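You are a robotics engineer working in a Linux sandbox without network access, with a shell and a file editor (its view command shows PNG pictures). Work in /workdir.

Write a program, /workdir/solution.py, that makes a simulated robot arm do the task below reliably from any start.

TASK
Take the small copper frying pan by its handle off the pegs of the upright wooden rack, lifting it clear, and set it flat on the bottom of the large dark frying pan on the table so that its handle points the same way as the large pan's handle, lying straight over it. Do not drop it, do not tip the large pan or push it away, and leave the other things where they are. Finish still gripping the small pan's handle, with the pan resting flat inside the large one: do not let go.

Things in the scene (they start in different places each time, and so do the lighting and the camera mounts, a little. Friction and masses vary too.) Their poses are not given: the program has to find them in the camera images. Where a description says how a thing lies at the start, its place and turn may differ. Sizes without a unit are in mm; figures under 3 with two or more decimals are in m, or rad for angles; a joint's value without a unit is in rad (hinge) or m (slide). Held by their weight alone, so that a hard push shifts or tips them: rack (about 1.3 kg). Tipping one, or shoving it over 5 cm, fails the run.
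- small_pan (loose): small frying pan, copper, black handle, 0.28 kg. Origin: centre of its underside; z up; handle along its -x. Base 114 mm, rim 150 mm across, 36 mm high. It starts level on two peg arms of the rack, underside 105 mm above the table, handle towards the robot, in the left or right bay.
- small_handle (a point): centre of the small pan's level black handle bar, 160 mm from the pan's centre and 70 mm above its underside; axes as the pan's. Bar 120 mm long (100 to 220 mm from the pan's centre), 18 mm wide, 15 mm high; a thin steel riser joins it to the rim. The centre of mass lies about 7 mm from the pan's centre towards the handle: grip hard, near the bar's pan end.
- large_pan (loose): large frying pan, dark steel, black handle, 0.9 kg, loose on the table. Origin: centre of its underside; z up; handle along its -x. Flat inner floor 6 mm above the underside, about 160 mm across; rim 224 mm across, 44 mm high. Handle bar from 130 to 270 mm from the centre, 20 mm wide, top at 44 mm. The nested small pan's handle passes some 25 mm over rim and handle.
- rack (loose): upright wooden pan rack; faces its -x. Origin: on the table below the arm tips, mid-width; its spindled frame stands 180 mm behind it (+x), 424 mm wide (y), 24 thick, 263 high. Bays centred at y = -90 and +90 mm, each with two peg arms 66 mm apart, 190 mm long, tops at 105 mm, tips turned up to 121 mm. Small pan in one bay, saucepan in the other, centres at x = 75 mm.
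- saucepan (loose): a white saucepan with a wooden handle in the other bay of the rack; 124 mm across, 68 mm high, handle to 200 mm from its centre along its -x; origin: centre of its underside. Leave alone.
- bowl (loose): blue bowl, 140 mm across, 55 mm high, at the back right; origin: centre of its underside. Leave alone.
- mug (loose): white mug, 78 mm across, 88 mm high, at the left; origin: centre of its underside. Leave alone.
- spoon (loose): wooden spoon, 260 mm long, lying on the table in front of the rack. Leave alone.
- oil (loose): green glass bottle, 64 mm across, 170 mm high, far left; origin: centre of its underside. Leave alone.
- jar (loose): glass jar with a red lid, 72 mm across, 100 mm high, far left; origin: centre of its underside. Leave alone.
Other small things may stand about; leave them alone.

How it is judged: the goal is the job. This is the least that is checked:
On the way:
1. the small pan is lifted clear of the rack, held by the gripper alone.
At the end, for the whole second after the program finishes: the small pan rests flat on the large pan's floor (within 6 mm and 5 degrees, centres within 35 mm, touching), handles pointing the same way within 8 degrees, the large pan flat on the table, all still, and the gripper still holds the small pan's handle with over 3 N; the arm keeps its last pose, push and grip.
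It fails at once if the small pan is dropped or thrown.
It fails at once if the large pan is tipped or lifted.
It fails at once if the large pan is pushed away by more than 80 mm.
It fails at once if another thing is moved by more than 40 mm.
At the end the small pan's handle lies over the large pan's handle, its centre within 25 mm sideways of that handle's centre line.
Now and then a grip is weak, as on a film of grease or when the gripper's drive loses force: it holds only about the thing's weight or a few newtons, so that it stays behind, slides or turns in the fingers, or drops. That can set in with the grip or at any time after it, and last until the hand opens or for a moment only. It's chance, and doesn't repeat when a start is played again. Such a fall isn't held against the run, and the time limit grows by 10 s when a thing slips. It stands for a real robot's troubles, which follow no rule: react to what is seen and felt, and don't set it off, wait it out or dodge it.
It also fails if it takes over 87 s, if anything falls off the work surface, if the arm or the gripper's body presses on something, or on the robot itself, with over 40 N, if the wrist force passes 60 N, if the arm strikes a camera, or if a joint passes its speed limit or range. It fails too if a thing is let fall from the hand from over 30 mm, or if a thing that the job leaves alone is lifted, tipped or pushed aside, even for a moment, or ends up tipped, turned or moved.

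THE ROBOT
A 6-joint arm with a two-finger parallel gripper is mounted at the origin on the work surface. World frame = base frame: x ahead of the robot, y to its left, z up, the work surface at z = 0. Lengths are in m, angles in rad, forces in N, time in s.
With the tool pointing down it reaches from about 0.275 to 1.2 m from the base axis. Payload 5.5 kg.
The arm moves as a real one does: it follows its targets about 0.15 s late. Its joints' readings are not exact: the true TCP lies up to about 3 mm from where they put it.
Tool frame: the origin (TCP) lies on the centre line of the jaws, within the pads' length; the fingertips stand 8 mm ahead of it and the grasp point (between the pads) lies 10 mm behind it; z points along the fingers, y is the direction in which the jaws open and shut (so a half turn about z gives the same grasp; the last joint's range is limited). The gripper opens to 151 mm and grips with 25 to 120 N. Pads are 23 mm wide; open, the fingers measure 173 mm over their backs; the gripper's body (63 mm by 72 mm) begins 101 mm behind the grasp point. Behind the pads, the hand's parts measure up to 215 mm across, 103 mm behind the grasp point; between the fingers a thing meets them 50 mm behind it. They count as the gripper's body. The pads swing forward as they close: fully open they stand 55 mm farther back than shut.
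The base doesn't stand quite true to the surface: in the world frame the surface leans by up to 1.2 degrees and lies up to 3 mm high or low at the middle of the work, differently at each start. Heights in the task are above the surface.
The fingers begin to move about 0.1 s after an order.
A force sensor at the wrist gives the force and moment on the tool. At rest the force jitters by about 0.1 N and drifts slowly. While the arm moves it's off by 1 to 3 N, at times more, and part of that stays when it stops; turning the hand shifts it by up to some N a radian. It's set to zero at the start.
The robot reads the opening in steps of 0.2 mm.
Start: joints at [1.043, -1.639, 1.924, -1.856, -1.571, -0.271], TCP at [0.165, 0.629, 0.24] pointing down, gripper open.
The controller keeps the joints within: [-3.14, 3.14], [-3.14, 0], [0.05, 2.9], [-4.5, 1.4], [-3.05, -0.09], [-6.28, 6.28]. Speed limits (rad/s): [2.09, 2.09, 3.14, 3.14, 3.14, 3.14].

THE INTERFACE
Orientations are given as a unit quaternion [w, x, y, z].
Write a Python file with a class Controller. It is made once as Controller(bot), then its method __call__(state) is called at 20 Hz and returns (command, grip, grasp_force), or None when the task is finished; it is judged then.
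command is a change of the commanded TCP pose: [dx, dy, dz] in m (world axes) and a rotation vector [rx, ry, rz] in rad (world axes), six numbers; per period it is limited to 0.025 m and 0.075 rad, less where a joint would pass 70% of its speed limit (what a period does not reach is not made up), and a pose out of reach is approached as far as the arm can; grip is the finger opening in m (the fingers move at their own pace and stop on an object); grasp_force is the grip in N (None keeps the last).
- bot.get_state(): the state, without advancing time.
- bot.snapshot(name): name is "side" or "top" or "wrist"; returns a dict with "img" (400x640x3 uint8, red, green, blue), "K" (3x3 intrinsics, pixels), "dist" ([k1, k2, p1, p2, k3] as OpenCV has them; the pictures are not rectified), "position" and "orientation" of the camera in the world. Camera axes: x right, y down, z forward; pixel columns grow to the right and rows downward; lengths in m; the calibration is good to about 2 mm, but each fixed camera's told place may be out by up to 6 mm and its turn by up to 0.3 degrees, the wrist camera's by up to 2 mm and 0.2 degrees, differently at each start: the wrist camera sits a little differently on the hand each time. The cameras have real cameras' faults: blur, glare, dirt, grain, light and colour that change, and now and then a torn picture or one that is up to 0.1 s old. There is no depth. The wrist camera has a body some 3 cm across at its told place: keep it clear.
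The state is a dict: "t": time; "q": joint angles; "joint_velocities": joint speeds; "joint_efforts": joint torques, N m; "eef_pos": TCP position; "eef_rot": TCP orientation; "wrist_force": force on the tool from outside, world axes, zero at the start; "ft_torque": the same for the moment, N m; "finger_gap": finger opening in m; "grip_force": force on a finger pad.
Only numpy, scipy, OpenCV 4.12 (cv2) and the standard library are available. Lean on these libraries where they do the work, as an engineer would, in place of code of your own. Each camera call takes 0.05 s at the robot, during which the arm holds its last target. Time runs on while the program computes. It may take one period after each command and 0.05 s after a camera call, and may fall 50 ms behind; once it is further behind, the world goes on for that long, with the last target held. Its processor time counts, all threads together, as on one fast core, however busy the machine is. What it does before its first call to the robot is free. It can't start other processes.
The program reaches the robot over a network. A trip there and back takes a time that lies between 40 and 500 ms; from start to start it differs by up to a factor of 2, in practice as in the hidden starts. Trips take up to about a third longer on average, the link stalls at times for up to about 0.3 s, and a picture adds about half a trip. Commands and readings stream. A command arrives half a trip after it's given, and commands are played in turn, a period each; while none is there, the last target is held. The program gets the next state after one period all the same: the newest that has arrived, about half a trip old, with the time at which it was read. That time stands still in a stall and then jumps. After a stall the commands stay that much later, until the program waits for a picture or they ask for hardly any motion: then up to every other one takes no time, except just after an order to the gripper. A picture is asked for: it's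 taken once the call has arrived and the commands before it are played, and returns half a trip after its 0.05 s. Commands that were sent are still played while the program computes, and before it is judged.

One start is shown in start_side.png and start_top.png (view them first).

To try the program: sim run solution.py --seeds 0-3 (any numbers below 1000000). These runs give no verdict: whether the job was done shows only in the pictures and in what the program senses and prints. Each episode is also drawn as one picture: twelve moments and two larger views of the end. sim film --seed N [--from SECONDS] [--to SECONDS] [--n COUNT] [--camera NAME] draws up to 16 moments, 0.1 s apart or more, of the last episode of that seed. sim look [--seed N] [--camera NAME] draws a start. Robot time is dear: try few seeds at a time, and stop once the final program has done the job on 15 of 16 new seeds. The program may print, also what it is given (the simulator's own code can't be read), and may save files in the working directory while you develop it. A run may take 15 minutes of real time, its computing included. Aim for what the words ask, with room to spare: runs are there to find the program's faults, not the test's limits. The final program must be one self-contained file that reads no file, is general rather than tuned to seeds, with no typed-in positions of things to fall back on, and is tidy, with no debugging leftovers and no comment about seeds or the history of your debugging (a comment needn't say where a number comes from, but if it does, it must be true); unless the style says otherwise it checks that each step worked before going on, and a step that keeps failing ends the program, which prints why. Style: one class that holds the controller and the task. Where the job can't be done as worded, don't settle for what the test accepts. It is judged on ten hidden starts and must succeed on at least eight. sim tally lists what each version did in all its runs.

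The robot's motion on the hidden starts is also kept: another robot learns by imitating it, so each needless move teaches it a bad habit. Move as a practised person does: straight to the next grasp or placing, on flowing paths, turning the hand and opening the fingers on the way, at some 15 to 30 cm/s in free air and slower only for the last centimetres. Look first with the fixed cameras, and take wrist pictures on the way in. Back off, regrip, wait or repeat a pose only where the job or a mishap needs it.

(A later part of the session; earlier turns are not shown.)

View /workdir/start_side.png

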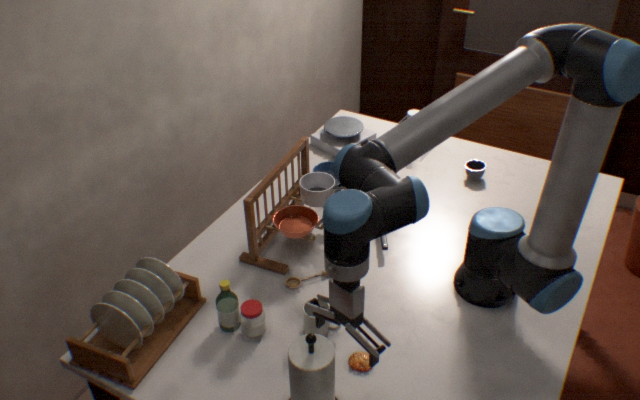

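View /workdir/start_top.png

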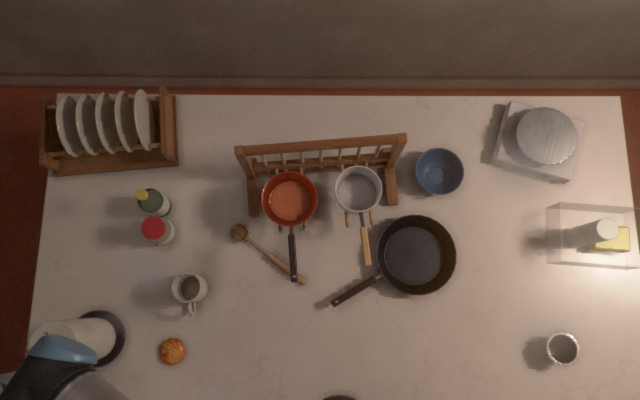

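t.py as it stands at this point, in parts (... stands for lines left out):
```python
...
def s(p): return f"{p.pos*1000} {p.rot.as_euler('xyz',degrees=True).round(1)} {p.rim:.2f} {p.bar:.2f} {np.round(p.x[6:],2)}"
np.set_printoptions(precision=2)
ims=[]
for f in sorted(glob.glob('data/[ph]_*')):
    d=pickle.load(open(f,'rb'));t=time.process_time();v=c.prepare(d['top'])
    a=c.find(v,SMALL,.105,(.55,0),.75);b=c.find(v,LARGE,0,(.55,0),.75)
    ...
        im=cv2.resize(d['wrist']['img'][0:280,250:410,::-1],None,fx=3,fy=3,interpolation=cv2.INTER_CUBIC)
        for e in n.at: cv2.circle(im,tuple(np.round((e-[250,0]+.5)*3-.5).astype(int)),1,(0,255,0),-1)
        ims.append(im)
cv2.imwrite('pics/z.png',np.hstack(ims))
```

```bash
cd /workdir; cat > solution.py <<'E'
"""Take the small copper pan off the rack by its handle and nest it in the large pan.

The top camera finds the pans, the wrist camera refines each one on the way in, and the
wrist force sensor watches the load and seats the pan flat.

Poses are rigid transforms in the world frame. The hand's frame is the tool frame turned
z up, so that hand and pan have the same axes in a square grasp.
"""
from collections import deque
from itertools import product
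from types import SimpleNamespace

import cv2
import numpy as np
from scipy.interpolate import BSpline
from scipy.ndimage import gaussian_filter1d, minimum_filter1d
from scipy.optimize import least_squares
from scipy.spatial.transform import RigidTransform as Pose
from scipy.spatial.transform import Rotation

DT = 0.05
UP = np.array([0.0, 0.0, 1.0])
TOOL_TO_HAND = Rotation.from_euler("x", np.pi)

# Pans: rim radius and height, the handle's bar, and the image channels they stand out in.
SMALL = SimpleNamespace(radius=0.0745, height=0.036, bar=(0.100, 0.220), bar_width=0.018,
                        bar_top=0.0775, rim_channel="red", bar_channel="dark")
LARGE = SimpleNamespace(radius=0.1115, height=0.044, bar=(0.130, 0.270), bar_width=0.020,
                        bar_top=0.044, rim_channel="dark", bar_channel="dark")
SAUCEPAN = SimpleNamespace(radius=0.062, height=0.068, bar=(0.100, 0.200), bar_width=0.020,
                           bar_top=0.080, rim_channel="light", bar_channel="red")
BASE_RADIUS = 0.057                             # small pan's underside
SMALL_FLOOR = (0.0555, 0.003)                   # radius and height of its inner floor
MASS_CENTRE = np.array([-0.007, 0.0, 0.015])
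WEIGHT = 0.28 * 9.81
LARGE_FLOOR = 0.006
PEG_HEIGHT = 0.105
BAY_SPACING = 0.180
WORK_AREA = ((0.55, 0.0), 0.70)                 # centre and half width of the area searched

# The grasp.
PADS = np.array([-0.116, 0.0, 0.070])           # where the pads close, in the pan's frame
SQUARE = Pose.from_translation(0.010 * UP - PADS)   # the pan in the hand's frame
OPENING = 0.060
FIRM, LIGHT = 120.0, 25.0
SENSOR = 0.36 * UP                              # force sensor in the hand's frame
INERTIA = 0.5                                   # wrist moment per sideways acceleration

# Boxes with rounded upright edges: centre, half sizes, radius.
HAND_SHAPE = [((0, 0, 0.021), (0.014, 0.025, 0.029), 0.0),
              ((0, 0, 0.085), (0.020, 0.050, 0.045), 0.0),
              ((0, 0, 0.205), (0.032, 0.037, 0.095), 0.0)]
PAN_SHAPE = [((0, 0, 0.018), (0.0, 0.0, 0.018), 0.075),
             ((-0.150, 0, 0.070), (0.070, 0.009, 0.008), 0.0)]
CLEARANCE = 0.018

# Motion.
SPEED, TURN_RATE, RAMP = 0.28, 1.2, 0.5         # m/s, rad/s, s from rest to full speed
HOVER = 0.070                                   # the pan's underside when it is checked
SUPPORT = 4.0                                   # force on the large pan's floor at the end
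ATTEMPTS = 5
LAST_ATTEMPT_BY = 72.0

# How far a fit may stray from its guess: x, y, z, roll, pitch, yaw in the pan's frame.
LEVEL = (0.02, 0.02, 0.004, 0.012, 0.012, 0.1)
LOOSE = (0.02, 0.02, 0.03, 0.15, 0.15, 0.1)
IN_FINGERS = (0.004, 0.002, 0.003, 0.01, 0.05, 0.01)


class Controller:
    """Runs the task as a generator that yields one pose change per period."""

    def __init__(self, bot):
        self.bot = bot
        self.states = deque(maxlen=40)      # the latest distinct readings
        self.loads = deque(maxlen=4)        # the latest values of load_error()
        self.target = None                  # commanded pose of the hand
        self.opening, self.force = 0.151, FIRM
        self.small = self.large = None      # where the pans were last seen at rest
        self.saucepan = self.obstacles = None
        self.held = SQUARE                  # the small pan in the hand's frame
        self.load_zero = 0.0
        self.task = self.run()

    def __call__(self, state):
        self.fresh = not self.states or state["t"] > self.state["t"]
        self.state = state
        if self.fresh:
            self.states.append(state)
            if len(self.states) >= 5:
                self.loads.append(self.load_error())
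        command = next(self.task, None)
        return None if command is None else (command, self.opening, self.force)

    def note(self, *a):
        pass

    # ------------------------------------------------------------------ the task

    def run(self):
        self.target = self.hand()
        try:
            self.survey()
            yield from self.reach_rack()
            for _ in range(ATTEMPTS):
                trouble = (yield from self.grasp()) or (yield from self.deliver())
                if not trouble:
                    print("Done: the small pan rests flat in the large one, still gripped.")
                    return
                if self.state["t"] > LAST_ATTEMPT_BY:
                    break
                print(f"Recovering: {trouble}.")
                yield from self.recover()
            raise RuntimeError(f"out of attempts, {trouble}")
        except RuntimeError as reason:
            print(f"Stopped: {reason}.")

    def survey(self):
        """Find both pans and the saucepan with the top camera."""
        for _ in range(4):
            view = self.look("top")
            self.small = self.find(view, SMALL, PEG_HEIGHT, *WORK_AREA)
            self.large = self.find(view, LARGE, 0.0, *WORK_AREA)
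            if self.small is not None and self.large is not None:
                self.saucepan = self.find_saucepan(view)
                if self.saucepan is not None:
                    self.note("top", self.small, self.large, self.saucepan)
                    return
        raise RuntimeError("the top camera does not show the three pans")

    def reach_rack(self):
        """Go to above the handle, and correct the survey with a wrist picture."""
        above = self.viewpoint(self.small)
        # Leave backwards and upwards, and only then narrow the fingers, which swing
        # down as they close: tall things may stand just in front of the hand.
        start = self.target.translation
        away = self.target.apply([-0.16, 0.0, 0.05])
        path = self.curve([away, above.translation + 0.04 * UP, above.translation], above.rotation)
        for command in self.follow(path):
            if np.linalg.norm(self.target.translation - start) > 0.2:
                self.opening = OPENING
            yield command
        self.opening = OPENING
        yield from self.pause(4)
        for _ in range(3):
            seen = self.find(self.look("wrist"), SMALL, PEG_HEIGHT, self.small.translation, 0.03)
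            if seen is not None:
                break
        else:
            raise RuntimeError("the wrist camera does not show the small pan on the rack")
        self.note("wrist", seen)
        shift = Pose.from_translation((seen.translation - self.small.translation) * [1, 1, 0])
        self.small = self.levelled(seen)
        self.large = shift * self.levelled(self.large)
        self.obstacles = self.rack_spheres(shift * self.saucepan)

    def grasp(self):
        """Close on the handle. Like the steps after it, returns what went wrong, if anything."""
        grip = self.small * SQUARE.inv()
        path = self.curve([grip.apply(0.035 * UP), grip.translation], grip.rotation)
        if not (yield from self.follow(path, 0.15, self.struck)):
            return "the hand met something on its way to the handle"
        self.held = SQUARE
        self.opening, self.force = 0.0, FIRM
        yield from self.pause(1)
        deadline = self.state["t"] + 1.6
        while not self.gripping():
            if self.state["finger_gap"] > 0.05:
                self.load_zero += self.loads[-1] + self.pan_moment(self.hand())
                self.loads[-1] = -self.pan_moment(self.hand())
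            if self.state["t"] > deadline:
                return "the fingers did not get a firm grip"
            yield from self.pause(1)
        self.note("closed")
        return None

    def deliver(self):
        """Carry the pan to the large one, seat it there and check the result."""
        lifted = False
        for _ in range(4):
            goal, entry = self.plan_nest()
            path = self.plan_carry(entry, HOVER)
            if not lifted:
                arrived = yield from self.lift_and_follow(path)
                if arrived is None:
                    return "the pan did not come up with the hand"
                lifted = True
            else:
                arrived = yield from self.follow(path, alarm=self.disturbed)
            self.note("carried", arrived, list(self.loads))
            yield from self.pause(4)
            view = self.check_hold()
            if view is None:
                return "the pan slipped in the fingers"
            self.load_zero += self.loads[-1]
            self.loads.clear()
            if arrived:
                break
        else:
            return "the carry keeps being disturbed"

        self.update_large_rim(view)
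        goal, entry = self.plan_nest()
        yield from self.pause(1)
        free = self.wrench(list(self.states)[-1:])
        if not (yield from self.lower(goal, entry)):
            return "the pan slipped or touched on its way down"
        trouble = yield from self.seat(goal, free)
        return trouble or self.check_nested(goal)

    def lift_and_follow(self, path):
        """Creep up until the hand carries the pan, then go on. None if it never does."""
        start = self.target.translation[2]
        carrying = False

        def alarm():
            nonlocal carrying
            if carrying:
                return self.disturbed()
            rise = self.state["eef_pos"][2] - start
            if rise > 0.004 and self.gripping() and self.loads[-1] > -0.12:
                carrying = True
                self.note("lifted", rise, list(self.loads))
                self.loads.clear()
            return not carrying and (rise > 0.018 or self.struck() or not self.gripping())

        arrived = yield from self.follow(path, alarm=alarm, pace=lambda: 1.0 if carrying else 0.2)
        return arrived if carrying else None

    def lower(self, goal, entry):
        """Bring the pan down to just over the floor, swinging in at the end if need be."""
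        stops = [goal] if entry.rotation.approx_equal(goal.rotation) else [entry, goal]
        for stop in stops:
            hand = stop * SQUARE.inv()
            end = stop.translation + 0.007 * UP
            bend = np.r_[end[:2], (self.target.apply(SQUARE.translation)[2] + end[2]) / 2]
            path = self.curve([bend, end], hand.rotation, SQUARE.translation)
            if not (yield from self.follow(path, 0.12, self.disturbed)):
                return False
        return True

    def seat(self, goal, free):
        """Feel for the floor, then rock the pan about the edge that touches until it lies flat.

        Each target is a small step from the pose at which the force was read, so neither
        delay nor a stalled link can build up a hard push.
        """
        start = self.target * SQUARE
        height, tilt = start.translation[2], np.zeros(3)
        rock, last_side = np.radians([0.6, 0.6]), np.zeros(2)
        approach, touched, steady = [], None, 0
        deadline = self.state["t"] + 9.0
        while self.state["t"] < deadline:
            now = self.hand() * SQUARE
            force, moment = self.wrench(list(self.states)[-2:]) - free
            if not self.gripping() or self.struck(30.0):
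                return "the grip gave way while the pan was set down"
            if touched is None and force[2] > 1.5 and now.translation[2] < start.translation[2] + 0.002:
                touched = self.state["t"]
                deadline = touched + 4.0
                clear = [s for s in approach if s["eef_pos"][2] > self.state["eef_pos"][2] + 0.001]
                if len(clear) >= 3:
                    free = self.wrench(clear[-6:])
                self.note("touch", now.translation[2] - goal.translation[2], len(clear))
            if touched is None:
                if self.fresh and now.translation[2] < start.translation[2] + 0.002:
                    approach.append(self.state)
                if now.translation[2] < goal.translation[2] - 0.015:
                    return "the pan found no floor"
                height = min(height, max(height - 0.008 * DT, now.translation[2] - 0.002))
            elif self.fresh:
                moment = moment + np.cross(self.hand().apply(SENSOR) - now.translation, force)
                bearing = np.array([-moment[1], moment[0]]) / max(force[2], 2.0)
                off_centre = np.linalg.norm(bearing)
                self.note("seat", force[2], bearing * 1e3, np.degrees(tilt[:2]), height * 1e3)
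                steady = steady + 1 if off_centre < 0.045 and abs(force[2] - SUPPORT) < 1.5 else 0
                if steady >= 5:
                    return None
                side = np.sign(bearing) * (np.abs(bearing) > 0.03)
                rock[side * last_side < 0] *= 0.5
                last_side = np.where(side != 0, side, last_side)
                lean = rock * bearing / (off_centre + 1e-9) * np.clip((off_centre - 0.025) / 0.025, 0, 1)
                turned = (now.rotation * start.rotation.inv()).as_rotvec()
                tilt[:2] += np.clip(turned[:2] + [lean[1], -lean[0]] - tilt[:2], -0.003, 0.003)
                wanted = (now.translation[2] + (force[2] - SUPPORT) / 5000
                          - BASE_RADIUS * np.linalg.norm(lean))
                height += np.clip(wanted - height, -0.0004, 0.001)
                if np.linalg.norm(tilt) > np.radians(6):
                    return "the pan does not come to lie flat"
            pan = Pose.from_components(np.r_[start.translation[:2], height],
                                       Rotation.from_rotvec(tilt) * start.rotation)
            yield self.step(pan * SQUARE.inv())
        if touched is not None and rock.min() < np.radians(0.5) and 1.5 < force[2] < 2 * SUPPORT:
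            return None     # it has rocked from edge to edge, so it is flat to within a step
        return "the pan does not settle on the floor"

    def check_hold(self):
        """A wrist view that shows the pan still square in the fingers, or None."""
        for _ in range(2):
            if not self.gripping():
                return None
            view = self.look("wrist")
            seen = self.fit(view, SMALL, self.target * SQUARE, IN_FINGERS, handle=False)
            held = self.target.inv() * seen.pose
            pitch = held.rotation.as_rotvec()[1]
            self.note("held", held, seen.rim)
            if (seen.rim > 0.5 and abs(pitch) < np.radians(4)
                    and np.linalg.norm(held.apply(PADS) - SQUARE.apply(PADS)) < 0.007):
                return view
        return None

    def check_nested(self, goal):
        view = self.check_hold()
        if view is None:
            return "the pan shifted in the fingers as it was set down"
        self.update_large_rim(view)
        offset = (self.large.inv() * self.target * SQUARE).translation
        self.note("nested", offset * 1e3)
        self.note("end")
        if np.linalg.norm(offset[:2]) > 0.024 or offset[2] > LARGE_FLOOR + 0.012:
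            return "the pan is not on the middle of the large pan's floor"
        return None

    # ------------------------------------------------------------------ recovery

    def recover(self):
        """Put the pan down if it is still in the fingers, let go, and find it again."""
        yield from self.pause(6)
        expected = None
        if self.opening > 0:
            expected = self.small
        elif self.state["finger_gap"] > 0.006:
            expected = yield from self.put_down()
        if expected is None:
            expected = yield from self.search()
        self.opening, self.force = OPENING, FIRM
        deadline = self.state["t"] + 2.0
        while self.state["finger_gap"] < 0.03 and self.state["t"] < deadline:
            yield from self.pause(1)

        for _ in range(3):
            yield from self.move_over(self.viewpoint(expected))
            yield from self.pause(4)
            view = self.look("wrist")
            seen = self.find_loose(view, [expected.translation[2]], expected.translation, 0.06)
            if seen is None:
                expected = yield from self.search()
                continue
            self.note("again", seen)
            lean = np.arccos(seen.rotation.apply(UP)[2])
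            if lean > np.radians(40):
                raise RuntimeError("the small pan lies too steeply to be taken by its handle")
            self.small = self.levelled(seen) if lean < np.radians(3) else seen
            large = self.find(view, LARGE, self.large.translation[2], self.large.translation, 0.06)
            if large is not None:
                self.large = self.levelled(large)
            if (self.viewpoint(self.small).inv() * self.target).rotation.magnitude() < 0.3:
                return
            expected = self.small
        raise RuntimeError("the small pan cannot be made out from above")

    def put_down(self):
        """Lay down a pan that has turned or slid in the fingers. Returns where, or None if gone."""
        held = self.find_held()
        if held is None:
            return None
        self.note("slipped", held)
        self.held = held
        pivot = held.inv().apply(SQUARE.apply(PADS))
        pan = self.target * held
        toe = BASE_RADIUS * np.array([1.0, 0.0, 0.0])
        lowest = min(pan.apply(toe)[2], pan.apply(-toe)[2])

        # Still leaning on the place it came from: put it back there.
        if (np.linalg.norm((pan.translation - self.small.translation)[:2]) < 0.05
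                and lowest < self.small.translation[2] + 0.015):
            end = self.small.apply(pivot - 0.009 * UP)
            self.force = LIGHT
            yield from self.follow(self.curve([end], self.small.rotation), 0.08, self.jammed)
            return self.small

        # Otherwise stand its leading edge in the large pan and lower the handle about it.
        _, entry = self.plan_nest()
        pitch = held.rotation.as_rotvec()[1]
        if pitch < 0:
            toe = -toe
        share = np.linspace(1, 0, 40)
        stand = entry.apply(np.outer(0.72 + 0.1 * share, toe) + np.outer(0.001 + 0.004 * share, UP))
        slopes = entry.rotation * Rotation.from_rotvec(np.outer(share * pitch, [0, 1, 0]))
        arc = stand + slopes.apply(pivot - toe) - 0.010 * UP
        start = Pose.from_components(arc[0], entry.rotation)

        def dropped():
            return self.state["finger_gap"] < 0.006 or self.jammed()

        above = start * SQUARE
        inside = np.linalg.norm((pan.translation - entry.translation)[:2]) < 0.04
        if not inside:
            path = self.plan_carry(above, above.translation[2] + 0.06)
            if not (yield from self.follow(path, 0.2, dropped)):
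                return (yield from self.after_drop())
        bend = np.r_[arc[0, :2], max(arc[0, 2], self.target.translation[2])]
        if not (yield from self.follow(self.curve([bend, arc[0]], entry.rotation), 0.1, dropped)):
            return (yield from self.after_drop())
        self.force = LIGHT
        yield from self.follow(self.curve(arc[1:], entry.rotation), 0.08, dropped)
        yield from self.pause(4)
        return Pose.from_components(stand[-1] - entry.rotation.apply(toe), entry.rotation)

    def after_drop(self):
        yield from self.pause(8)
        if self.state["finger_gap"] > 0.006:
            raise RuntimeError("the slipped pan is caught on something")

    def search(self):
        """Look for a pan that has left the fingers, from higher up if it is hidden."""
        for shift in ((0.0, 0.0, 0.0), (-0.06, 0.0, 0.10), (0.0, 0.15, 0.05)):
            if any(shift):
                yield from self.follow(self.curve([self.target.apply(shift)], self.target.rotation))
            yield from self.pause(4)
            for camera in ("wrist", "top"):
                seen = self.find_loose(self.look(camera), (0.005, 0.05, PEG_HEIGHT),
                                       self.target.translation, 0.4)
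                if seen is not None:
                    self.note("found " + camera, seen)
                    return seen
        raise RuntimeError("the small pan is not to be seen lying open side up")

    def move_over(self, above):
        """Take the empty hand up, across and down to a viewpoint."""
        here, there = self.target.translation, above.translation
        for height in (0.0, 0.20, 0.26, 0.32, 0.38):
            z = max(height, here[2], there[2])
            path = self.curve([np.r_[here[:2], z], np.r_[there[:2], z], there], above.rotation,
                              turn=(0.2, 0.95))
            if self.clearance(path[20:], with_pan=False) > CLEARANCE:
                break
        if not (yield from self.follow(path, alarm=self.jammed)):
            raise RuntimeError("the hand met something on its way to the small pan")

    # ------------------------------------------------------------------ planning

    @staticmethod
    def levelled(pose):
        x = pose.rotation.apply([1.0, 0.0, 0.0])
        return Pose.from_components(pose.translation, Rotation.from_euler("z", np.arctan2(x[1], x[0])))

    @staticmethod
    def viewpoint(pan):
        """The hand's pose from which the wrist camera sees the whole of the small pan."""
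        return pan * SQUARE.inv() * Pose.from_translation([0.012, 0.0, 0.075])

    def rack_spheres(self, saucepan):
        """The rack and the saucepan as rows of x, y, z, radius."""
        left, right = sorted((self.small.translation, saucepan.translation), key=lambda p: -p[1])
        across = left - right
        bays = Pose.from_components((left + right) / 2 * [1, 1, 0],
                                    Rotation.from_euler("z", np.arctan2(-across[0], across[1])))
        pegs = (-0.123, -0.057, 0.057, 0.123)
        ring = 0.057 * np.exp(2j * np.pi * np.arange(18) / 18)
        parts = [(bays, product(np.linspace(-0.075, 0.1, 9), pegs, [0.099]), 0.006),
                 (bays, product([-0.075], pegs, [0.115]), 0.006),
                 (bays, product([0.105], np.linspace(-0.2, 0.2, 15), np.linspace(0.05, 0.25, 7)), 0.013),
                 (saucepan, [(p.real, p.imag, z) for p in ring for z in (0.01, 0.035, 0.063)], 0.005),
                 (saucepan, product(np.linspace(-0.19, -0.07, 11), [0.0], [0.073]), 0.011)]
        return np.vstack([np.insert(frame.apply(list(points)), 3, radius, axis=1)
                          for frame, points, radius in parts])

    def clearance(self, hands, with_pan=True):
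        """The least distance from the rack and saucepan over some poses of the hand."""
        hands = hands[::max(1, len(hands) // 40)]
        bodies = [(hands, HAND_SHAPE)] + [(hands * self.held, PAN_SHAPE)] * with_pan
        least = np.inf
        for frames, shape in bodies:
            local = (self.obstacles[:, :3] - frames.translation[:, None]) @ frames.rotation.as_matrix()
            for centre, half, radius in shape:
                out = np.maximum(np.abs(local - centre) - half, 0)
                sideways = np.maximum(np.hypot(out[..., 0], out[..., 1]) - radius, 0)
                least = min(least, (np.hypot(sideways, out[..., 2]) - self.obstacles[:, 3]).min())
        return least

    @staticmethod
    def first_clear(options, clearance, enough):
        """The first option with enough room, or else the one with the most."""
        best, most = None, -np.inf
        for option in options:
            room = clearance(option)
            if room > most:
                best, most = option, room
            if room >= enough:
                break
        if most < -0.004:
            raise RuntimeError("the rack or the saucepan leaves no room to nest the pan")
        return best, most

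    def plan_nest(self):
        """The pan's final pose, and the pose to come down in, turned if something hangs over it."""
        held, self.held = self.held, SQUARE

        def room(pan, heights):
            return self.clearance(Pose.from_translation(np.outer(heights, UP)) * pan * SQUARE.inv())

        def turned(degrees):
            return goal * Pose.from_rotation(Rotation.from_euler("z", degrees, degrees=True))

        shifts = [(0, 0), (0.007, 0), (0.014, 0), (0.008, 0.008), (0.008, -0.008)]
        goal, most = self.first_clear(
            (self.large * Pose.from_translation([*shift, LARGE_FLOOR]) for shift in shifts),
            lambda pan: room(pan, [0.0, 0.007]), 0.012)
        entry, most2 = self.first_clear(
            map(turned, (0, 15, -15, 30, -30, 45, -45, 60, -60, 80, -80)),
            lambda pan: room(pan, np.linspace(0.01, 0.2, 20)), min(CLEARANCE, most + 0.004))
        self.note("nest", self.large.inv() * entry, most, most2)
        self.held = held
        return goal, entry

    def plan_carry(self, entry, hover):
        """The lowest smooth path that clears the rack and ends over the entry pose."""
        start = self.target.apply(SQUARE.translation)
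        end = np.r_[entry.translation[:2], hover]
        if np.linalg.norm((end - start)[:2]) < 0.04:
            return self.curve([np.r_[start[:2], hover], end], entry.rotation, SQUARE.translation, (0.4, 1.0))
        toe = (self.target * self.held).apply([BASE_RADIUS, 0.0, 0.0])
        droop = max(0.0, start[2] - toe[2])

        def route(option):
            height, back, turn = option
            z = max(height + droop, start[2], hover)
            via = np.r_[(start + 0.3 * (end - start))[:2] + self.target.rotation.apply([-back, 0, 0])[:2], z]
            return self.curve([np.r_[start[:2], z], via, np.r_[end[:2], z], end],
                              entry.rotation, SQUARE.translation, turn)

        def room(path):
            risen = np.linalg.norm(path.translation - path.translation[0], axis=1) > 0.045
            return self.clearance(path[risen])

        options = product((0.18, 0.22, 0.25, 0.28), (0.02, 0.08), [(0.15, 0.92), (0.45, 0.95)])
        path, most = self.first_clear(map(route, options), room, CLEARANCE)
        self.note("carry", most, path.translation[:, 2].max() - 0.06)
        return path

    # ------------------------------------------------------------------ motion

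    def curve(self, points, rotation, anchor=(0.0, 0.0, 0.0), turn=(0.0, 1.0)):
        """Hand poses that lead the anchor, a point of the hand's frame, along a spline.

        The hand turns to the given rotation over the stretch of the way that turn names.
        """
        points = np.array([self.target.apply(anchor), *points])
        degree = min(3, len(points) - 1)
        knots = np.r_[[0] * degree, np.linspace(0, 1, len(points) - degree + 1), [1] * degree]
        even = np.linspace(0, 1, 120)
        line = BSpline(knots, points, degree)(even)
        way = np.r_[0, np.cumsum(np.linalg.norm(np.diff(line, axis=0), axis=1))] + 0.002 * even
        share = np.clip((way / way[-1] - turn[0]) / (turn[1] - turn[0]), 0, 1)
        twist = (rotation * self.target.rotation.inv()).as_rotvec()
        if abs(self.state["q"][5] - twist[2]) > 5.3 and abs(twist[2]) > 1.0:
            twist *= 1 - 2 * np.pi / np.linalg.norm(twist)      # spare the last joint's range
        turns = Rotation.from_rotvec(np.outer(share ** 2 * (3 - 2 * share), twist)) * self.target.rotation
        return Pose.from_components(line - turns.apply(anchor), turns)

    def follow(self, path, speed=SPEED, alarm=lambda: False, pace=lambda: 1.0):
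        """Play a path, slower in its bends. Brakes and returns False if the alarm goes."""
        points, turns = path.translation, path.rotation
        steps = np.diff(points, axis=0)
        lengths = np.linalg.norm(steps, axis=1) + 1e-9
        bend = np.linalg.norm(np.gradient(steps / lengths[:, None], axis=0), axis=1) / lengths
        speeds = np.clip(np.sqrt(0.5 / (bend + 1e-6)), 0.06, speed)
        speeds = gaussian_filter1d(minimum_filter1d(speeds, 9), 5)
        angles = (turns[1:] * turns[:-1].inv()).as_rotvec()
        clock = np.r_[0, np.cumsum(np.maximum(lengths / speeds, np.linalg.norm(angles, axis=1) / TURN_RATE))]
        ramp = max(0.3, RAMP * speed / SPEED)
        time, rate, calm = 0.0, 0.0, True
        while time < clock[-1]:
            calm = calm and not alarm()
            if calm:
                rate = min(rate + DT / ramp, pace(), np.sqrt(2 * (clock[-1] - time) / ramp))
            else:
                rate -= 2.5 * DT / ramp
                if rate <= 0:
                    break
            time = min(time + rate * DT, clock[-1])
            i = min(np.searchsorted(clock, time, "right"), len(steps)) - 1
            part = (time - clock[i]) / (clock[i + 1] - clock[i])
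            yield self.step(Pose.from_components(points[i] + part * steps[i],
                                                 Rotation.from_rotvec(part * angles[i]) * turns[i]))
        return calm

    def step(self, target):
        last, self.target = self.target, target
        return np.r_[target.translation - last.translation,
                     (target.rotation * last.rotation.inv()).as_rotvec()]

    @staticmethod
    def pause(periods):
        for _ in range(periods):
            yield np.zeros(6)

    # ------------------------------------------------------------------ touch

    def hand(self):
        tool = Rotation.from_quat(self.state["eef_rot"], scalar_first=True)
        return Pose.from_components(self.state["eef_pos"], tool * TOOL_TO_HAND)

    @staticmethod
    def wrench(states):
        return np.mean([(s["wrist_force"], s["ft_torque"]) for s in states], axis=0)

    def gripping(self):
        return self.state["grip_force"] > FIRM / 2 and 0.006 < self.state["finger_gap"] < 0.022

    def struck(self, limit=12.0):
        return np.linalg.norm(self.state["wrist_force"]) > limit

    def jammed(self):
        return self.struck(22.0)

    def pan_moment(self, hand):
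        """The moment that the held pan's weight has at the sensor, about the pads' axis."""
        lever = self.held.apply(MASS_CENTRE) - SENSOR
        return np.cross(lever, hand.rotation.inv().apply(-WEIGHT * UP))[1]

    def load_error(self):
        """The measured moment about the pads' axis less that of a well held pan."""
        recent = list(self.states)[-5:]
        times = np.array([s["t"] for s in recent]) - self.state["t"]
        acceleration = 2 * np.polyfit(times, [s["eef_pos"] for s in recent], 2)[0]
        moment = self.wrench(recent[1:4])[1] - INERTIA * np.cross(UP, acceleration)
        hand = self.hand()
        return hand.rotation.inv().apply(moment)[1] - self.pan_moment(hand) - self.load_zero

    def disturbed(self):
        sagging = len(self.loads) == self.loads.maxlen and max(self.loads) < -0.13
        return sagging or self.struck() or not self.gripping()

    # ------------------------------------------------------------------ vision

    def look(self, camera):
        return self.prepare(self.bot.snapshot(camera))

    @staticmethod
    def prepare(shot):
        """A picture as log channels, whose edges hardly depend on the lighting."""
        level = cv2.log(cv2.GaussianBlur(shot["img"].astype(np.float32), (0, 0), 0.7) + 10)
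        light = cv2.transform(level, np.array([[0.25, 0.5, 0.25]]))
        red = cv2.transform(level, np.array([[1.0, -0.6, -0.4]]))
        return SimpleNamespace(
            K=shot["K"], dist=shot["dist"], position=np.array(shot["position"]),
            axes=Rotation.from_quat(shot["orientation"], scalar_first=True).as_matrix(),
            channels={"light": light, "dark": -light, "red": red, "pale": -red})

    @staticmethod
    def project(view, points):
        local = ((points - view.position) @ view.axes).reshape(-1, 3)
        pixels, _ = cv2.projectPoints(local, np.zeros(3), np.zeros(3), view.K, view.dist)
        return pixels.reshape(*points.shape[:-1], 2)

    @staticmethod
    def sample(image, pixels):
        return cv2.remap(image, pixels.astype(np.float32), None, cv2.INTER_LINEAR,
                         borderMode=cv2.BORDER_REPLICATE)

    def plan_view(self, view, channel, centre, z, cells, cell):
        """A channel resampled on the level plane at height z: columns along x, rows along y."""
        corner = np.array([centre[0] - cells * cell, centre[1] - cells * cell, z])
        to_camera = view.axes.T @ np.column_stack([[cell, 0, 0], [0, cell, 0], corner - view.position])
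        pixels, _ = cv2.initUndistortRectifyMap(view.K, view.dist, np.linalg.inv(to_camera), np.eye(3),
                                                (2 * cells + 1,) * 2, cv2.CV_32FC2)
        return self.sample(view.channels[channel], pixels)

    def find_rim(self, view, pan, z, centre, span):
        """The origin of the level pan at height z whose rim shows best near centre, and its score."""
        cell = 0.004 if span > 0.05 else 0.002
        ring, inner = int(pan.radius / cell) + 4, int(span / cell)
        image = self.plan_view(view, pan.rim_channel, centre, z + pan.height, inner + ring, cell)
        gx, gy = cv2.Sobel(image, -1, 1, 0) / 8, cv2.Sobel(image, -1, 0, 1) / 8
        size = np.hypot(gx, gy) + 0.03
        y, x = np.mgrid[-ring:ring + 1, -ring:ring + 1]
        r = np.hypot(x, y) + 1e-9
        kernel = np.exp(-0.5 * (r - pan.radius / cell) ** 2)
        kernel /= -kernel.sum() * r
        score = cv2.filter2D(gx / size, -1, kernel * x) + cv2.filter2D(gy / size, -1, kernel * y)
        _, best, _, at = cv2.minMaxLoc(score[ring:-ring, ring:-ring])
        return np.r_[np.array(centre[:2]) + (np.array(at) - inner) * cell, z], best

    def find_handle(self, view, pan, origin, heading=0.0, sweep=np.pi):
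        """The level pose about origin in which both sides of the handle show best, and its score."""
        cell, cells = 0.002, 145
        image = self.plan_view(view, pan.bar_channel, origin, origin[2] + pan.bar_top - 0.003, cells, cell)
        yaws = heading + np.arange(-sweep, sweep, np.radians(0.5))
        along = np.linspace(pan.bar[0] + 0.004, pan.bar[1] - 0.004, 24)

        def line(aside):
            spots = np.exp(1j * yaws)[:, None] * (-along + 1j * aside) / cell
            return self.sample(image, np.dstack([spots.real, spots.imag]) + cells)

        scores = []
        for side in (-1, 1):
            edge = line(side * (pan.bar_width / 2 - 0.0035)) - line(side * (pan.bar_width / 2 + 0.0035))
            edge = cv2.blur(edge, (5, 1))
            edge /= np.abs(edge) + 0.15
            scores.append(np.maximum(edge, -0.6 * edge).mean(axis=1))   # a darker ground counts less
        score = np.minimum(*scores)
        return Pose.from_components(origin, Rotation.from_euler("z", yaws[score.argmax()])), score.max()

    def find(self, view, pan, z, centre, span):
        """The pose of a pan that stands level at about height z, or None."""
        origin, score = self.find_rim(view, pan, z, centre, span)
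        if score < 0.35:
            return None
        guess, _ = self.find_handle(view, pan, origin)
        seen = self.fit(view, pan, guess, LEVEL)
        self.note("find", score, _, seen.rim, seen.bar)
        return seen.pose if seen.rim > 0.55 and seen.bar > 0.55 else None

    def find_saucepan(self, view):
        """The saucepan's pose, in whichever bay is beside the small pan, or None."""
        heading = self.small.rotation.as_rotvec()[2]
        best, most = None, 0.4
        for side in (-1, 1):
            bay = self.small.apply([0.0, side * BAY_SPACING, 0.0])
            origin, rim = self.find_rim(view, SAUCEPAN, PEG_HEIGHT, bay, 0.04)
            pose, bar = self.find_handle(view, SAUCEPAN, origin, heading, 0.45)
            self.note("sauce", rim, bar, np.linalg.norm((origin - self.small.translation)[:2]))
            if rim + bar > most:
                best, most = pose, rim + bar
        return best

    def find_loose(self, view, heights, centre, span):
        """The pose of the small pan when its height and lean are unsure, or None."""
        origin, score = max((self.find_rim(view, SMALL, z, centre, span) for z in heights),
                            key=lambda found: found[1])
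        if score < 0.25:
            return None
        fits = []
        for pitch in np.radians([0, -15, 15]):
            # A pitched handle lies in another plane than a level one.
            raised = origin + 0.16 * np.sin(pitch) * UP
            turn = self.find_handle(view, SMALL, raised)[0].rotation * Rotation.from_euler("y", pitch)
            guess = Pose.from_components(origin + SMALL.height * (UP - turn.apply(UP)), turn)
            fits.append(self.fit(view, SMALL, guess, LOOSE, windows=(5.0, 4.0, 3.0, 2.0, 1.5)))
            self.note("loose", score, fits[-1].pose, fits[-1].rim, fits[-1].bar)
            if min(fits[-1].rim, fits[-1].bar) > 0.8:
                break
        seen = max(fits, key=lambda fit: fit.rim + fit.bar)
        return seen.pose if seen.rim > 0.5 and seen.bar > 0.4 else None

    def find_held(self):
        """The pan's pose in the hand after it has pitched or slid between the pads, or None."""
        pitch, slide = np.array(list(product(np.radians(np.arange(-14, 80, 2)),
                                             np.arange(-0.012, 0.1, 0.004)))).T
        turns = Rotation.from_rotvec(np.outer(pitch, [0, 1, 0]))
        pivots = PADS - np.outer(slide, [1, 0, 0])
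        poses = self.target * Pose.from_components(SQUARE.apply(PADS) - turns.apply(pivots), turns)
        axes, ring = poses.rotation.as_matrix(), self.circle(24)
        for _ in range(2):
            view = self.look("wrist")
            inner, outer = (
                self.sample(view.channels["red"], self.project(
                    view, poses.translation[:, None] + (r * ring + SMALL.height * UP) @ axes.mT))
                for r in (SMALL.radius - 0.006, SMALL.radius + 0.005))
            score = np.tanh((inner - outer) / 0.4).mean(axis=1)
            seen = self.fit(view, SMALL, poses[int(score.argmax())], (0.01, 0.003, 0.008, 0.03, 0.1, 0.02),
                            handle=False)
            self.note("findheld", score.max(), self.target.inv() * seen.pose, seen.rim)
            if seen.rim > 0.35:
                return self.target.inv() * seen.pose
        return None

    def update_large_rim(self, view):
        """Correct the large pan's place from the rim that shows around the small pan."""
        origin, score = self.find_rim(view, LARGE, self.large.translation[2], self.large.translation, 0.04)
        seen = self.fit(view, LARGE, Pose.from_components(origin, self.large.rotation),
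                        (0.01, 0.01, 0.005, 0.01, 0.01, 0.001), handle=False)
        self.note("large", score, seen.rim, (seen.pose.translation - self.large.translation) * 1e3)
        if seen.rim < 0.4:
            return False
        self.large = Pose.from_components(seen.pose.translation, self.large.rotation)
        return True

    @staticmethod
    def circle(count):
        """Level unit vectors all round a pan, but for where its handle joins."""
        angles = np.linspace(-2.95, 2.95, count)
        return np.column_stack([np.cos(angles), np.sin(angles), np.zeros(count)])

    def outline(self, pan, handle):
        """A pan's edges as parts: points, outward normals and the channel that falls outwards."""
        ring = self.circle(48)
        parts = [(pan.radius * ring + pan.height * UP, ring, pan.rim_channel)]
        if pan is SMALL:
            parts.append((SMALL_FLOOR[0] * ring + SMALL_FLOOR[1] * UP, ring, "pale"))
        if handle:
            along = np.linspace(pan.bar[0] + 0.006, pan.bar[1] - 0.006, 16)
            edges = [((-x, side * pan.bar_width / 2, pan.bar_top - 0.002), (0, side, 0))
                     for side in (-1, 1) for x in along]
            edges += [((-pan.bar[1], y, pan.bar_top - 0.001), (-1, 0, 0))
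                      for y in np.linspace(-0.005, 0.005, 5)]
            parts.append((*np.array(edges).transpose(1, 0, 2), pan.bar_channel))
        return parts

    def fit(self, view, pan, guess, spread, handle=True, windows=(3.0, 2.0, 1.5)):
        """Fit a pan's outline to the picture's edges.

        Returns the pose and the shares of the body's and the handle's edges that were found.
        """
        parts = self.outline(pan, handle)
        points, normals = (np.vstack([part[i] for part in parts]) for i in (0, 1))
        member = np.repeat(np.arange(len(parts)), [len(part[0]) for part in parts])
        on_bar = (member == len(parts) - 1) & handle
        offsets = np.arange(-10, 10.1, 0.5)
        size = np.array(view.channels["red"].shape[::-1])

        def pose(x):
            turn = Rotation.from_rotvec(x[3:6] * spread[3:])
            return guess * Pose.from_components(x[:3] * spread[:3] + PADS - turn.apply(PADS), turn)

        def pixels(x, model=points):
            return self.project(view, pose(x).apply(model))

        def misfit(x):
            # Blur and highlights shift all edges of a part alike: x[6:] takes that up.
            return np.sum((pixels(x) - edge) * across, axis=1) + 0.7 * x[6:][member]

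        x = np.zeros(6 + len(parts))
        for window in windows:
            at = pixels(x)
            tangent = pixels(x, points + 0.001 * np.cross(normals, UP)) - at
            across = tangent[:, ::-1] * [1, -1] / np.linalg.norm(tangent, axis=1, keepdims=True)
            across *= np.sign(np.sum(across * (pixels(x, points + 0.001 * normals) - at), axis=1))[:, None]
            probes = at[:, None] + offsets[:, None] * across[:, None]
            profile = np.vstack([self.sample(view.channels[part[2]], probes[member == i])
                                 for i, part in enumerate(parts)])
            fall = -np.gradient(profile, 0.5, axis=1)
            fall = np.maximum(fall, -0.5 * on_bar[:, None] * fall)
            peak = (fall * np.exp(-0.5 * (offsets / window) ** 2)).argmax(axis=1)
            mass = fall ** 2 * np.exp(-0.5 * ((offsets - offsets[peak, None]) / 1.2) ** 2) + 1e-12
            edge = at + across * (mass @ offsets / mass.sum(axis=1))[:, None]
            strength = fall[np.arange(len(peak)), peak]
            in_view = np.all((at > 3) & (at < size - 4), axis=1)
            weight = in_view * strength / (strength + 0.05) / np.hypot(1, misfit(x) / (0.5 * window))
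            x = least_squares(lambda x: np.r_[weight * misfit(x), x], x, method="lm", xtol=1e-2, ftol=1e-2).x
        found = in_view & (np.abs(misfit(x)) < 1.3) & (strength > 0.025)
        return SimpleNamespace(pose=pose(x), rim=found[~on_bar].mean(),
                               bar=found[on_bar].mean() if handle else 0.0)
E
cat > devtail.py <<'E'


import pickle, time
_Base = Controller
def _f(p):
    if isinstance(p, Pose): return f"{(p.translation*1000).round(1)}{p.rotation.as_euler('xyz',degrees=True).round(1)}"
    return str(p) if p is None or isinstance(p, bool) else str(np.round(np.array(p, float), 3))
np.set_printoptions(suppress=True, linewidth=200)
class Controller(_Base):
    def __init__(s, bot):
        s.log = {'st': [], 'shots': [], 'notes': []}; s.fn = 'data/r_%d.pkl' % time.time_ns()
        print(s.fn)
        class B:
            def snapshot(_, n):
                r = bot.snapshot(n); s.log['shots'].append((n, r, s.target.as_matrix(), s.state['t'])); return r
        super().__init__(B())
    def note(s, tag, *a):
        st = s.state
        line = f"{st['t']:.2f} {tag} " + (' '.join(_f(p) for p in a) if a else f"F={st['wrist_force'].round(1)} M={st['ft_torque'].round(3)} gap={st['finger_gap']:.4f} g={st['grip_force']:.0f} z={st['eef_pos'][2]:.4f}")
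        if tag not in ('seat', 'sauce', 'find', 'nest'): print(line)
        s.log['notes'].append((st['t'], tag, line))
    def save(s): pickle.dump(s.log, open(s.fn, 'wb'))
    def __call__(s, st):
        r = super().__call__(st)
        s.log['st'].append(dict(st, cmd=s.target.translation, op=s.opening, load=s.loads[-1] if s.loads else 0))
        if r is None: s.save()
        return r
E
mkdir -p old; mv data/r_* old/
cat > t.py <<'E'
import pickle,glob,time,cv2,numpy as np
from solution import *
import solution
exec(open('devtail.py').read().split('class Controller')[0])
c=solution.Controller(None); out=[]
c.note=lambda tag,*a: out.append(tag+' '+' '.join(np.array2string(np.array(p,float),precision=2) for p in a))
tops=[pickle.load(open(f,'rb'))['top'] for f in sorted(glob.glob('data/[ph]_*'))]
for i in range(1,31): tops.append(dict(tops[4],img=cv2.imread(f'pics/look_{i}.png')[...,::-1].copy(),position=np.array([.32,.05,1.465])))
ims=[]
for s in tops:
    t=time.process_time();v=c.prepare(s);out.clear()
    c.small=a=c.find(v,SMALL,.105,*WORK_AREA);b=c.find(v,LARGE,0,*WORK_AREA);d=c.find_saucepan(v) if a is not None else None
    print(len(ims),' | '.join(out),round(time.process_time()-t,2))
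    im=s['img'][...,::-1].copy()
    for p,m in((a,SMALL),(b,LARGE),(d,SAUCEPAN)):
        if p is not None:
            for part in c.outline(m,True):
                for e in c.project(v,p.apply(part[0]))[::2]: im[int(np.clip(e[1]+.5,0,399)),int(e[0]+.5)]=(0,255,0)
    ims.append(im[100:350,180:520])
cv2.imwrite('pics/z.png',np.vstack([np.hstack(ims[i:i+6]) for i in range(0,42,6)]))
E
python3 t.py
```

View /workdir/pics/z.png

```text
0 find 0.71 0.79 0.95 1. | find 0.77 0.44 1. 1. | sauce 0.19 0.02 0.14 | sauce 0.55 0.47 0.17 0.12
1 find 0.75 0.81 1. 1. | find 0.84 0.65 1. 1. | sauce 0.21 0.02 0.17 | sauce 0.55 0.43 0.18 0.11
2 find 0.74 0.82 0.96 1. | find 0.81 0.75 1. 1. | sauce 0.29 0.11 0.17 | sauce 0.62 0.31 0.18 0.11
3 find 0.68 0.84 0.91 1. | find 0.84 0.81 1. 1. | sauce 0.41 0.5 0.19 | sauce 0.33 0.11 0.15 0.12
4 find 0.77 0.82 1. 1. | find 0.79 0.72 1. 1. | sauce 0.18 0.13 0.18 | sauce 0.58 0.51 0.17 0.11
5 find 0.72 0.79 0.98 1. | find 0.82 0.79 0.98 1. | sauce 0.5 0.48 0.18 | sauce 0.2 0.04 0.22 0.12
6 find 0.67 0.59 0.77 0.95 | find 0.79 0.73 1. 1. | sauce 0.47 0.47 0.18 | sauce 0.25 0.16 0.14 0.11
7 find 0.75 0.82 0.99 1. | find 0.81 0.73 1. 1. | sauce 0.43 0.51 0.18 | sauce 0.2 0.02 0.17 0.11
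8 find 0.74 0.82 0.97 1. | find 0.79 0.64 1. 0.97 | sauce 0.19 0.01 0.17 | sauce 0.6 0.29 0.18 0.11
9 find 0.75 0.8 1. 1. | find 0.78 0.74 1. 1. | sauce 0.17 0.01 0.16 | sauce 0.57 0.49 0.18 0.11
10 find 0.76 0.76 0.98 1. | find 0.77 0.8 1. 1. | sauce 0.5 0.49 0.18 | sauce 0.11 0.13 0.15 0.11
11 find 0.78 0.84 1. 1. | find 0.82 0.81 1. 1. | sauce 0.1 0.03 0.16 | sauce 0.47 0.51 0.18 0.12
12 find 0.77 0.68 0.95 0.97 | find 0.81 0.67 1. 1. | sauce 0.33 0.09 0.17 | sauce 0.69 0.45 0.17 0.11
13 find 0.78 0.71 0.99 1. | find 0.83 0.66 1. 0.84 | sauce 0.36 0.46 0.18 | sauce 0.24 0.2 0.16 0.1
14 find 0.72 0.73 0.95 0.97 | find 0.8 0.67 1. 0.86 | sauce 0.68 0.5 0.18 | sauce 0.25 0.1 0.18 0.12
15 find 0.78 0.81 0.99 1. | find 0.8 0.77 1. 1. | sauce 0.27 0.23 0.17 | sauce 0.44 0.46 0.18 0.11
16 find 0.81 0.86 0.98 1. | find 0.8 0.81 0.96 1. | sauce 0.31 0.1 0.15 | sauce 0.56 0.51 0.18 0.11
17 find 0.78 0.74 1. 1. | find 0.79 0.59 1. 1. | sauce 0.65 0.52 0.19 | sauce 0.24 0.17 0.16 0.11
18 find 0.7 0.81 0.93 1. | find 0.79 0.72 0.98 1. | sauce 0.58 0.54 0.18 | sauce 0.28 0.01 0.17 0.11
19 find 0.73 0.69 0.92 1. | find 0.83 0.79 1. 1. | sauce 0.69 0.48 0.19 | sauce 0.22 0.09 0.21 0.11
20 find 0.76 0.78 1. 1. | find 0.76 0.72 1. 1. | sauce 0.5 0.5 0.19 | sauce 0.27 0.11 0.15 0.11
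21 find 0.8 0.82 0.97 1. | find 0.84 0.55 1. 1. | sauce 0.35 0.17 0.15 | sauce 0.52 0.48 0.18 0.11
22 find 0.8 0.79 0.99 1. | find 0.78 0.78 1. 1. | sauce 0.24 0.14 0.22 | sauce 0.58 0.29 0.17 0.11
23 find 0.74 0.81 1. 1. | find 0.77 0.8 0.83 1. | sauce 0.36 0.13 0.14 | sauce 0.69 0.33 0.18 0.11
24 find 0.75 0.82 0.98 1. | find 0.78 0.77 0.98 1. | sauce 0.22 0.08 0.16 | sauce 0.52 0.54 0.18 0.11
25 find 0.75 0.8 0.99 1. | find 0.73 0.79 0.69 1. | sauce 0.61 0.47 0.18 | sauce 0.16 0.03 0.16 0.11
26 find 0.81 0.84 1. 0.86 | find 0.84 0.8 1. 1. | sauce 0.21 0.02 0.18 | sauce 0.37 0.52 0.18 0.11
27 find 0.75 0.77 0.94 1. | find 0.78 0.73 1. 1. | sauce 0.46 0.48 0.19 | sauce 0.18 0.11 0.16 0.11
28 find 0.73 0.8 1. 0.86 | find 0.77 0.28 1. 0.97 | sauce 0.25 0.05 0.16 | sauce 0.32 0.46 0.19 0.11
29 find 0.81 0.77 0.94 1. | find 0.77 0.71 1. 1. | sauce 0.63 0.5 0.19 | sauce 0.21 0.08 0.17 0.11
30 find 0.72 0.8 1. 1. | find 0.78 0.72 1. 1. | sauce 0.17 0.02 0.14 | sauce 0.49 0.34 0.18 0.11
31 find 0.79 0.81 1. 1. | find 0.87 0.79 1. 1. | sauce 0.18 0.02 0.14 | sauce 0.63 0.47 0.19 0.11
32 find 0.77 0.4 0.99 0.49 | find 0.71 0.72 0.92 1. 0.1
33 find 0.77 0.77 0.97 1. | find 0.73 0.75 1. 1. | sauce 0.59 0.46 0.18 | sauce 0.39 0.02 0.17 0.1
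34 find 0.75 0.78 0.99 1. | find 0.77 0.66 0.98 0.89 | sauce 0.24 0.02 0.14 | sauce 0.66 0.35 0.18 0.11
35 find 0.69 0.84 0.8 1. | find 0.7 0.63 0.94 1. | sauce 0.21 0.05 0.18 | sauce 0.57 0.5 0.18 0.11
36 find 0.77 0.82 0.99 1. | find 0.85 0.71 1. 1. | sauce 0.21 0.02 0.18 | sauce 0.6 0.49 0.17 0.11
37 find 0.73 0.73 0.92 1. | find 0.69 0.46 1. 0.86 | sauce 0.57 0.46 0.18 | sauce 0.27 0.02 0.21 0.11
38 find 0.76 0.83 1. 1. | find 0.77 0.66 0.98 1. | sauce 0.18 0.03 0.15 | sauce 0.67 0.5 0.18 0.11
39 find 0.7 0.79 0.95 1. | find 0.82 0.74 1. 1. | sauce 0.45 0.51 0.19 | sauce 0.45 0.18 0.15 0.11
40 find 0.8 0.69 0.99 1. | find 0.77 0.67 0.71 1. | sauce 0.65 0.47 0.18 | sauce 0.27 0.02 0.17 0.11
41 find 0.74 0.75 0.98 1. | find 0.74 0.57 1. 1. | sauce 0.68 0.45 0.18 | sauce 0.34 0.11 0.18 0.11
```

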